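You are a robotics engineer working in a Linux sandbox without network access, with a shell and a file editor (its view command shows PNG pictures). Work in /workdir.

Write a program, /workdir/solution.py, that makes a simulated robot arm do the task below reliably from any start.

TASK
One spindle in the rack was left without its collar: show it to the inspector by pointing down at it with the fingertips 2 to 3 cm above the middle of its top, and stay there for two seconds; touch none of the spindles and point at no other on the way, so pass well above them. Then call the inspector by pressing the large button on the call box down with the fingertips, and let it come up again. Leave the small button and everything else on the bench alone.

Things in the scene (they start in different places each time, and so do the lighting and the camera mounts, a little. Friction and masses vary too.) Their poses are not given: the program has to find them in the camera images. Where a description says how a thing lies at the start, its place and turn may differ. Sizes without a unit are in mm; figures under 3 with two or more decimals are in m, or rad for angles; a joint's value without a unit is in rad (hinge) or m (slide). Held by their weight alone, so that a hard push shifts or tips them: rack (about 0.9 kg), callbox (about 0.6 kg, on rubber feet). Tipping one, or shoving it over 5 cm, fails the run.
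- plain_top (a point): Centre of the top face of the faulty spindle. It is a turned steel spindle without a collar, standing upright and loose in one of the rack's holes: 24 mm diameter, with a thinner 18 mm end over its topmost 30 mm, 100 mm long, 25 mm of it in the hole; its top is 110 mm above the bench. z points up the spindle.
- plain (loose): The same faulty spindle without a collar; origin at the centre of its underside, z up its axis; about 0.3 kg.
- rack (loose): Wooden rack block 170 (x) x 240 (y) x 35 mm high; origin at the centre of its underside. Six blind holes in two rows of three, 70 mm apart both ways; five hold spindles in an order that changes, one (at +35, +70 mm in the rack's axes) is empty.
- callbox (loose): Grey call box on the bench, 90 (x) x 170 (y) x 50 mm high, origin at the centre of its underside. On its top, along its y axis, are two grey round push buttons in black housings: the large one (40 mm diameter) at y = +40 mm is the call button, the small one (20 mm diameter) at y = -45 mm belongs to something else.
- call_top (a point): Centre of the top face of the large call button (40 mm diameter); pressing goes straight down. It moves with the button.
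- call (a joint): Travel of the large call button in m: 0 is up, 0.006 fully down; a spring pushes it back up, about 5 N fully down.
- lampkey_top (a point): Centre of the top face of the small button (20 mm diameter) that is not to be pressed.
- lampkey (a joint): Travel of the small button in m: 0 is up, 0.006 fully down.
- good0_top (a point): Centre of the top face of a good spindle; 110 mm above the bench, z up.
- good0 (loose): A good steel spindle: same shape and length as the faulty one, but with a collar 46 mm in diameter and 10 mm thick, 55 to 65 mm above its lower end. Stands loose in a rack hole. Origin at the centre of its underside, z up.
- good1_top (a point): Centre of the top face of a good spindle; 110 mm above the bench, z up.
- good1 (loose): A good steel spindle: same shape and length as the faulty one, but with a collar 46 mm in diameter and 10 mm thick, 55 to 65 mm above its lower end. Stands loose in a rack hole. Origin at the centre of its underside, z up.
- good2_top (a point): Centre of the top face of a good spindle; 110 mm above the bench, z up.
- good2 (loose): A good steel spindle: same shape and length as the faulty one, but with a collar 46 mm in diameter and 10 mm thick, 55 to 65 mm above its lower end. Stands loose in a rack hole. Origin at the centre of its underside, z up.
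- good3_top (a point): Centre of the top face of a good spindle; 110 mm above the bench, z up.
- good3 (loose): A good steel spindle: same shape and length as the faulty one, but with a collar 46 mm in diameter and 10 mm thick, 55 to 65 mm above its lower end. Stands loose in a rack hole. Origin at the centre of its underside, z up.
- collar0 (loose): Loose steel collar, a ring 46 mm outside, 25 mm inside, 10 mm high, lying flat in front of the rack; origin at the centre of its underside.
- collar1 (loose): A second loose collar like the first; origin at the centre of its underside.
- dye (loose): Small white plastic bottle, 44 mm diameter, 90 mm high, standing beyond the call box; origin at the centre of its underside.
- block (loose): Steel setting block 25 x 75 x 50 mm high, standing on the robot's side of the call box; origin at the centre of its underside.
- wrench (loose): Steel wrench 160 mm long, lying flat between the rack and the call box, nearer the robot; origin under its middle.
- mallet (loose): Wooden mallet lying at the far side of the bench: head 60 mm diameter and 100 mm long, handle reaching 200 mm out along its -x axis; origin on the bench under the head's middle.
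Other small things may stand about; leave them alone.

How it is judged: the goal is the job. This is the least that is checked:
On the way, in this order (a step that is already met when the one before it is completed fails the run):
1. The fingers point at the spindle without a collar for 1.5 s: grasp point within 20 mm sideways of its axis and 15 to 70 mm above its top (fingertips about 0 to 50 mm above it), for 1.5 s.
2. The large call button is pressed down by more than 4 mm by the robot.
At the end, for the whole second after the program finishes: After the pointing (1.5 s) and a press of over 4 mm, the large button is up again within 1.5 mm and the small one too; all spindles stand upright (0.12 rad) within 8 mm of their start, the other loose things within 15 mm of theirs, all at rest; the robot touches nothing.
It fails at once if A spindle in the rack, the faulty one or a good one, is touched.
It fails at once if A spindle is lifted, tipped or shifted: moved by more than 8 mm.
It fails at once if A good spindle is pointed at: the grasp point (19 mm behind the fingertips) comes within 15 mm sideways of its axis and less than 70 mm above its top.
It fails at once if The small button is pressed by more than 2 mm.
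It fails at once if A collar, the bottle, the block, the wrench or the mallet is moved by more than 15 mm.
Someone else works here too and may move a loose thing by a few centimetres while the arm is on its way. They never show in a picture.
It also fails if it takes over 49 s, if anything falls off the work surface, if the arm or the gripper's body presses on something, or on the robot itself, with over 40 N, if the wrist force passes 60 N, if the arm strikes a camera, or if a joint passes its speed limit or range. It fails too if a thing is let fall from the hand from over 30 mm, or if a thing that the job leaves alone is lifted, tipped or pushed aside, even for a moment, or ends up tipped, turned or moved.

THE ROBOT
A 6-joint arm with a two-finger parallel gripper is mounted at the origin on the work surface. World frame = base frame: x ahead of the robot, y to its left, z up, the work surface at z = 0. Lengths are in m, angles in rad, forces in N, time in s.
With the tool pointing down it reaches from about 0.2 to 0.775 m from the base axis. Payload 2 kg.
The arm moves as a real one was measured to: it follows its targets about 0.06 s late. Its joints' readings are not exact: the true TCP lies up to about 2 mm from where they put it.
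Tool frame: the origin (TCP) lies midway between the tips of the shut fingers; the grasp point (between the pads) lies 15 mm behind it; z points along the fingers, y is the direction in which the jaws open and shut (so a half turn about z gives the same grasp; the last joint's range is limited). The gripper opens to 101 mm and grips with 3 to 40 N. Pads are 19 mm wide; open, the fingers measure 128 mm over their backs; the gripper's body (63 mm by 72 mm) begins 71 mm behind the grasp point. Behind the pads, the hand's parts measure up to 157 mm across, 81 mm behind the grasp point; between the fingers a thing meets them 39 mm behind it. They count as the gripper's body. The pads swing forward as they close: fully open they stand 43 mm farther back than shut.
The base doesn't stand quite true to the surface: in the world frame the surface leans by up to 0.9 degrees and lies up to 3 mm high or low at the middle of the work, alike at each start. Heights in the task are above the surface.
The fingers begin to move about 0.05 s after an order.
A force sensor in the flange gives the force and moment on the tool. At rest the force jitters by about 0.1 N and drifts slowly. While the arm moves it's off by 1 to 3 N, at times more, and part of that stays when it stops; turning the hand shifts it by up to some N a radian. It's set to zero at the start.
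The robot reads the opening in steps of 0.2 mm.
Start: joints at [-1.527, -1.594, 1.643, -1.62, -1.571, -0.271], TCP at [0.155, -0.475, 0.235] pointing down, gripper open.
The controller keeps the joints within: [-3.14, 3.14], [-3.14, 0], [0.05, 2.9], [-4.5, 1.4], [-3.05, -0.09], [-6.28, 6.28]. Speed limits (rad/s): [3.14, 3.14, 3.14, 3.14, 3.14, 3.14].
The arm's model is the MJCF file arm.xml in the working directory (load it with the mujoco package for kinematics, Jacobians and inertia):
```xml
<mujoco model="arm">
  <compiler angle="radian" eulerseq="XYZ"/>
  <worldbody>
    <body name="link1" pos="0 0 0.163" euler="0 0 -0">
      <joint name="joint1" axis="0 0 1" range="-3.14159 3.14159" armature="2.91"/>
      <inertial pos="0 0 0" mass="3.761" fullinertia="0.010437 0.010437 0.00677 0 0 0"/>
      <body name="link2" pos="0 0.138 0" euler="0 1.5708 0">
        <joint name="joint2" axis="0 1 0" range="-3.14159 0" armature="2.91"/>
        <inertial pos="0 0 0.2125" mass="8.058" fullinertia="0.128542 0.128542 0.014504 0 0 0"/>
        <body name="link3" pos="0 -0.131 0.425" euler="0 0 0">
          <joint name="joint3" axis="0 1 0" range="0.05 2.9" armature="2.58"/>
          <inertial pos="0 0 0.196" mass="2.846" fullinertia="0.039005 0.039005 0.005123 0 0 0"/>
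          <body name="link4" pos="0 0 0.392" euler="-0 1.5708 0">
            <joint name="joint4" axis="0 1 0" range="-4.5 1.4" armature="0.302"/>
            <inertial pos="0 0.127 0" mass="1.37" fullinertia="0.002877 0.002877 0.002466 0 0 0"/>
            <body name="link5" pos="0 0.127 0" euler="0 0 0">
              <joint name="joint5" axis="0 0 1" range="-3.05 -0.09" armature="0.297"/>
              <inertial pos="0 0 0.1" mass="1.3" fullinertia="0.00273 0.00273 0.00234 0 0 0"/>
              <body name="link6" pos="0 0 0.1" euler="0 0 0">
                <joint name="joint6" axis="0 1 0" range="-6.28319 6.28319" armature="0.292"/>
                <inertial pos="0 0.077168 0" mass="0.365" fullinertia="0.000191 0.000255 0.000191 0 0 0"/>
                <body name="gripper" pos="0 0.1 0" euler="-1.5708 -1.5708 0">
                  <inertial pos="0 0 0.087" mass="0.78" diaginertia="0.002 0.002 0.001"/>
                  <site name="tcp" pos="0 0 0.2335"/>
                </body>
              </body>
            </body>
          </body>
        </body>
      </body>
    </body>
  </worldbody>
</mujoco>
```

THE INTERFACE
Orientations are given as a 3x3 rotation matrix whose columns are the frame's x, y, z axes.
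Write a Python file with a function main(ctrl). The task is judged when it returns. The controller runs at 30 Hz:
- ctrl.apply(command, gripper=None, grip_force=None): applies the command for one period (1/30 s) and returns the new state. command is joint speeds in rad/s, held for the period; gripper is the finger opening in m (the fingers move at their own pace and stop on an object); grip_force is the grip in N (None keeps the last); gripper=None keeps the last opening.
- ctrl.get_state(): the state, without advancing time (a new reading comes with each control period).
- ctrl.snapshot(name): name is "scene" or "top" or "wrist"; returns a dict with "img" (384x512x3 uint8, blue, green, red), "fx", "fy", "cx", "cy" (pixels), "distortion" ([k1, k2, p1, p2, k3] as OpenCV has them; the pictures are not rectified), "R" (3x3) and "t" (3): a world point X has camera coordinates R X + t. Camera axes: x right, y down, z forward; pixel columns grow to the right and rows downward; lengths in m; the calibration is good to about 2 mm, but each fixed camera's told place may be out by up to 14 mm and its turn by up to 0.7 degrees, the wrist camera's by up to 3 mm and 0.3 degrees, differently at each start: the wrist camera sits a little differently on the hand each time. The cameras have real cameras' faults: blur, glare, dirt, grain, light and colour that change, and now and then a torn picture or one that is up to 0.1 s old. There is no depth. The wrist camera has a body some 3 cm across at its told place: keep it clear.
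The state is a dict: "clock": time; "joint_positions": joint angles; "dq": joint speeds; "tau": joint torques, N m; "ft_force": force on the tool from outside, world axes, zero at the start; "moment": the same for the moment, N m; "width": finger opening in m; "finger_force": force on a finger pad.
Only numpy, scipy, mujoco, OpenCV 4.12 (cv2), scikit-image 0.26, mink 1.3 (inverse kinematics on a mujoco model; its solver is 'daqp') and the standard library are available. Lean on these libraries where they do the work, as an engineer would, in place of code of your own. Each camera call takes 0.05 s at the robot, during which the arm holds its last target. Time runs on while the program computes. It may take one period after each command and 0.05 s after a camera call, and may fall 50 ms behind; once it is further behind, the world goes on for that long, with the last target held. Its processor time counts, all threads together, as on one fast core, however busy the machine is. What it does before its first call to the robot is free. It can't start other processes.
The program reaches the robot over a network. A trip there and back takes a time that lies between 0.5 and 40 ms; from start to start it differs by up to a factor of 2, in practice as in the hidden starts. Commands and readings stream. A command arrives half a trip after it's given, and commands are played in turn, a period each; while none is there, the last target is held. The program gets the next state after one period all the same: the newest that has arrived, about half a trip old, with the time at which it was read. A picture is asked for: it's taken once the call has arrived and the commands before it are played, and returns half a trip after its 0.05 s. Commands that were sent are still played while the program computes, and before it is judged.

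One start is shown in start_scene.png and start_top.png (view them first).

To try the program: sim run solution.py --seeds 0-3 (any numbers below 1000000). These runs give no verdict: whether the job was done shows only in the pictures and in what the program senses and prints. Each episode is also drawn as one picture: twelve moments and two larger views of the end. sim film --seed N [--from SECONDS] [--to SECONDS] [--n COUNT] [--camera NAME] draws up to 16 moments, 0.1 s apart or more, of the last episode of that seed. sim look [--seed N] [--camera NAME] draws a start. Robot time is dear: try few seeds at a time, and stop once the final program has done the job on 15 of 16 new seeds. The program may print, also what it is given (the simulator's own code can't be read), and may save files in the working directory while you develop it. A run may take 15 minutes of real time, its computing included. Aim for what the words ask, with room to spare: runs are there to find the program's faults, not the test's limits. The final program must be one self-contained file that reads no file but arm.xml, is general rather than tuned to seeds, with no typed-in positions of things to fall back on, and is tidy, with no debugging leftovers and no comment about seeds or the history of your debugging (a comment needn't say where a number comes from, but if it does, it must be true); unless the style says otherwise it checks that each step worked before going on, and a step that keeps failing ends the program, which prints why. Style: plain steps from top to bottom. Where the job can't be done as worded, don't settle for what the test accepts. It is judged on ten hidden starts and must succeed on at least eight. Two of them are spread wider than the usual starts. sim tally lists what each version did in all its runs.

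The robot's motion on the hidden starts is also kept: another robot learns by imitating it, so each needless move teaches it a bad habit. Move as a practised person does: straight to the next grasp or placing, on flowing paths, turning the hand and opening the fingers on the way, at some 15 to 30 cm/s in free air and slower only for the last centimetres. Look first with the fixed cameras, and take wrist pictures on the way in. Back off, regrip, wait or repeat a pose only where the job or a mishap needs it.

View /workdir/start_scene.png

View /workdir/start_top.png

```bash
cd /workdir; ls -la; sim --help; sim run --help; sim look --help; nproc
```

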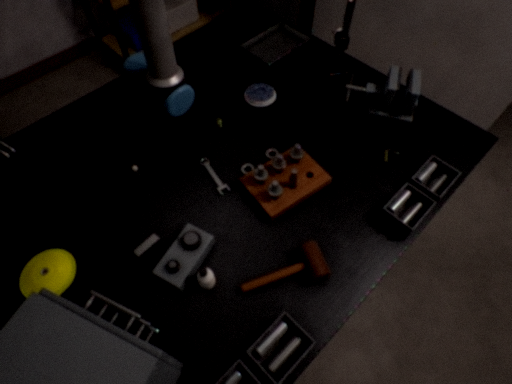

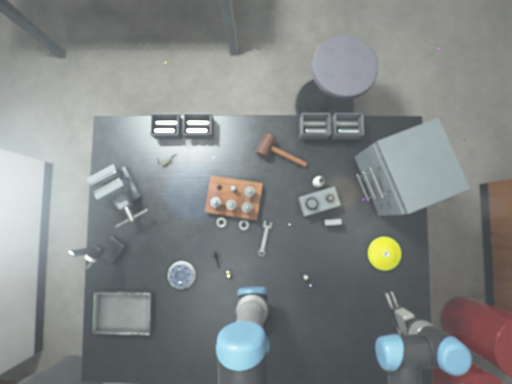

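```text
total 420
drwxr-xr-x  3 agent agent   4096 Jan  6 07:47 .
drwxr-xr-x 23 root  root    4096 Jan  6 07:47 ..
-rw-r--r--  1 agent agent   1909 Jan  1  1970 arm.xml
drwxr-xr-x  2 agent agent   4096 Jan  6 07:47 pics
-rw-r--r--  1 agent agent 197127 Jan  1  1970 start_scene.png
-rw-r--r--  1 agent agent 209795 Jan  1  1970 start_top.png
usage: sim [-h] {run,look,film,tally} ...

positional arguments:
  {run,look,film,tally}

options:
  -h, --help            show this help message and exit
usage: sim run [-h] [--seeds SEEDS] [--film] program

positional arguments:
  program

options:
  -h, --help     show this help message and exit
  --seeds SEEDS
  --film
usage: sim look [-h] [--seed SEED] [--camera CAMERA]

options:
  -h, --help       show this help message and exit
  --seed SEED
  --camera CAMERA
4
```

```bash
cd /workdir; mkdir -p data; cat > grab.py <<'E'
import pickle, numpy as np, os, glob
def main(ctrl):
    d={'s':ctrl.get_state()}
    for n in ['top','scene','wrist']:
        d[n]=[ctrl.snapshot(n) for _ in range(3)]
    k=len(glob.glob('data/g*.pkl'))
    pickle.dump(d,open('data/g%03d_%d.pkl'%(k,os.getpid()),'wb'))
    np.set_printoptions(precision=4,suppress=True)
    print(d['s'])
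    for n in ['top','scene','wrist']:
        c=d[n][0]; print(n,{k:v for k,v in c.items() if k!='img'}, 'pos',-np.array(c['R']).T@c['t'])
E
sim run grab.py --seeds 0-1; ls data pics; for s in 2 3 4 5; do sim look --seed $s; done; ls pics
```

```text
seed 0: ran (1.76 s)
  peaks (forces smoothed over 0.04 s; joint_speed as a share of its limit): {'wrist_N': 0.02, 'joint_speed': 0.0}
  printed:
    {'clock': 0.0, 'joint_positions': array([-1.5273, -1.5939,  1.6434, -1.6203, -1.5708, -0.2713]), 'dq': array([ 0.0009, -0.001 , -0.0028, -0.0003, -0.0023,  0.0001]), 'tau': array([  0.0268, -21.2902, -22.5204,  -2.4321,   0.0033,   0.0107]), 'ft_force': array([0., 0., 0.]), 'moment': array([-0.0001, -0.001 ,  0.0006]), 'finger_force': 0.0, 'width': 0.10088}
    top {'fx': 267.8857142857143, 'fy': 267.8857142857143, 'cx': 258.7, 'cy': 198.81428571428572, 'distortion': array([-0.0303,  0.    ,  0.    ,  0.    ,  0.    ]), 'R': array([[-0.013 , -0.9999, -0.0021],
           [-0.9952,  0.0132, -0.0971],
           [ 0.0971,  0.0008, -0.9953]]), 't': array([-0.0124,  0.5908,  1.1764])} pos [ 0.4735 -0.0212  1.2282]
    scene {'fx': 343.84000000000003, 'fy': 343.68000000000006, 'cx': 256.3, 'cy': 191.82, 'distortion': array([-0.028 ,  0.0185,  0.    ,  0.    ,  0.    ]), 'R': array([[ 0.7328,  0.6805,  0.0021],
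           [ 0.5671, -0.6089, -0.5546],
           [-0.3761,  0.4076, -0.8321]]), 't': array([-0.4103, -0.273 ,  1.2901])} pos [ 0.9407 -0.4129  0.923 ]
    wrist {'fx': 266.9866666666667, 'fy': 270.7733333333333, 'cx': 255.5, 'cy': 191.5, 'distortion': array([-0.0428, -0.001 ,  0.    ,  0.    ,  0.    ]), 'R': array([[-0.9509, -0.3095, -0.0009],
           [-0.2836,  0.87  ,  0.4033],
           [-0.124 ,  0.3838, -0.9151]]), 't': array([0.0091, 0.3768, 0.6125])} pos [ 0.1914 -0.5601  0.4086]
seed 1: ran (1.76 s)
  peaks (forces smoothed over 0.04 s; joint_speed as a share of its limit): {'wrist_N': 0.02, 'joint_speed': 0.0}
  printed:
    {'clock': 0.0, 'joint_positions': array([-1.5273, -1.5939,  1.6434, -1.6203, -1.5708, -0.2713]), 'dq': array([-0.0007,  0.0001, -0.0025,  0.0006,  0.0023,  0.0022]), 'tau': array([  0.0326, -21.3253, -22.5072,  -2.4282,   0.0329,   0.0249]), 'ft_force': array([0., 0., 0.]), 'moment': array([0.0111, 0.0074, 0.0042]), 'finger_force': 0.0, 'width': 0.10088}
    top {'fx': 267.8857142857143, 'fy': 267.8857142857143, 'cx': 258.7, 'cy': 198.81428571428572, 'distortion': array([-0.0303,  0.    ,  0.    ,  0.    ,  0.    ]), 'R': array([[-0.0198, -0.9997, -0.0117],
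           [-0.994 ,  0.021 , -0.1071],
           [ 0.1073,  0.0095, -0.9942]]), 't': array([0.0157, 0.5767, 1.188 ])} pos [ 0.4461 -0.0077  1.2431]
    scene {'fx': 343.84000000000003, 'fy': 343.68000000000006, 'cx': 256.3, 'cy': 191.82, 'distortion': array([-0.028 ,  0.0185,  0.    ,  0.    ,  0.    ]), 'R': array([[ 0.7485,  0.663 ,  0.0095],
           [ 0.5426, -0.6042, -0.5835],
           [-0.3811,  0.442 , -0.812 ]]), 't': array([-0.4307, -0.263 ,  1.2638])} pos [ 0.9468 -0.4319  0.8769]
    wrist {'fx': 266.9866666666667, 'fy': 270.7733333333333, 'cx': 255.5, 'cy': 191.5, 'distortion': array([-0.0428, -0.001 ,  0.    ,  0.    ,  0.    ]), 'R': array([[-0.9509, -0.3095, -0.0009],
           [-0.2836,  0.87  ,  0.4033],
           [-0.124 ,  0.3838, -0.9151]]), 't': array([0.0091, 0.3768, 0.6125])} pos [ 0.1914 -0.5601  0.4086]
2 run
data:
g000_904.pkl
g001_906.pkl

pics:
picture: /workdir/pics/look_1.png
picture: /workdir/pics/look_2.png
picture: /workdir/pics/look_3.png
picture: /workdir/pics/look_4.png
look_1.png
look_2.png
look_3.png
look_4.png
```

View /workdir/pics/look_1.png

View /workdir/pics/look_2.png

```bash
cd /workdir; python -c "
import pickle,glob,cv2,numpy as np
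r=[]
for f in sorted(glob.glob('data/g*')):
    d=pickle.load(open(f,'rb')); r.append(np.hstack([d[n][0]['img'] for n in ['top','scene','wrist']]))
cv2.imwrite('v.png',np.vstack(r))
print(cv2.imread('pics/look_1.png').shape)
"; sim tally
```

View /workdir/v.png

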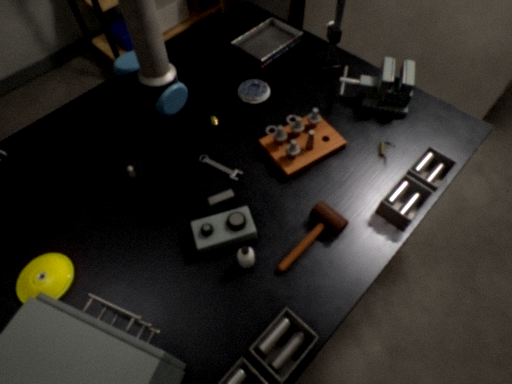

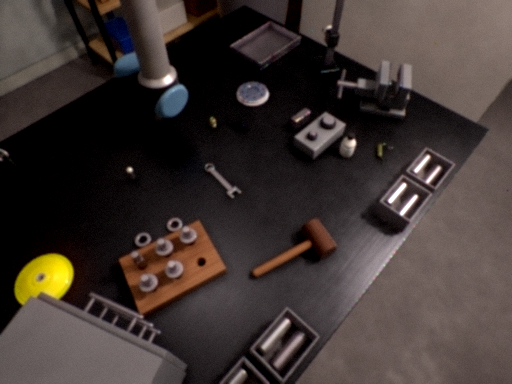

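```text
(384, 512, 3)
version 1, grab.py: 2 runs, on seeds 0-1; peak wrist force 0 N, highest fall 0 mm, largest shift of a thing to be left alone 0 mm
The program as it stands hasn't run.
```

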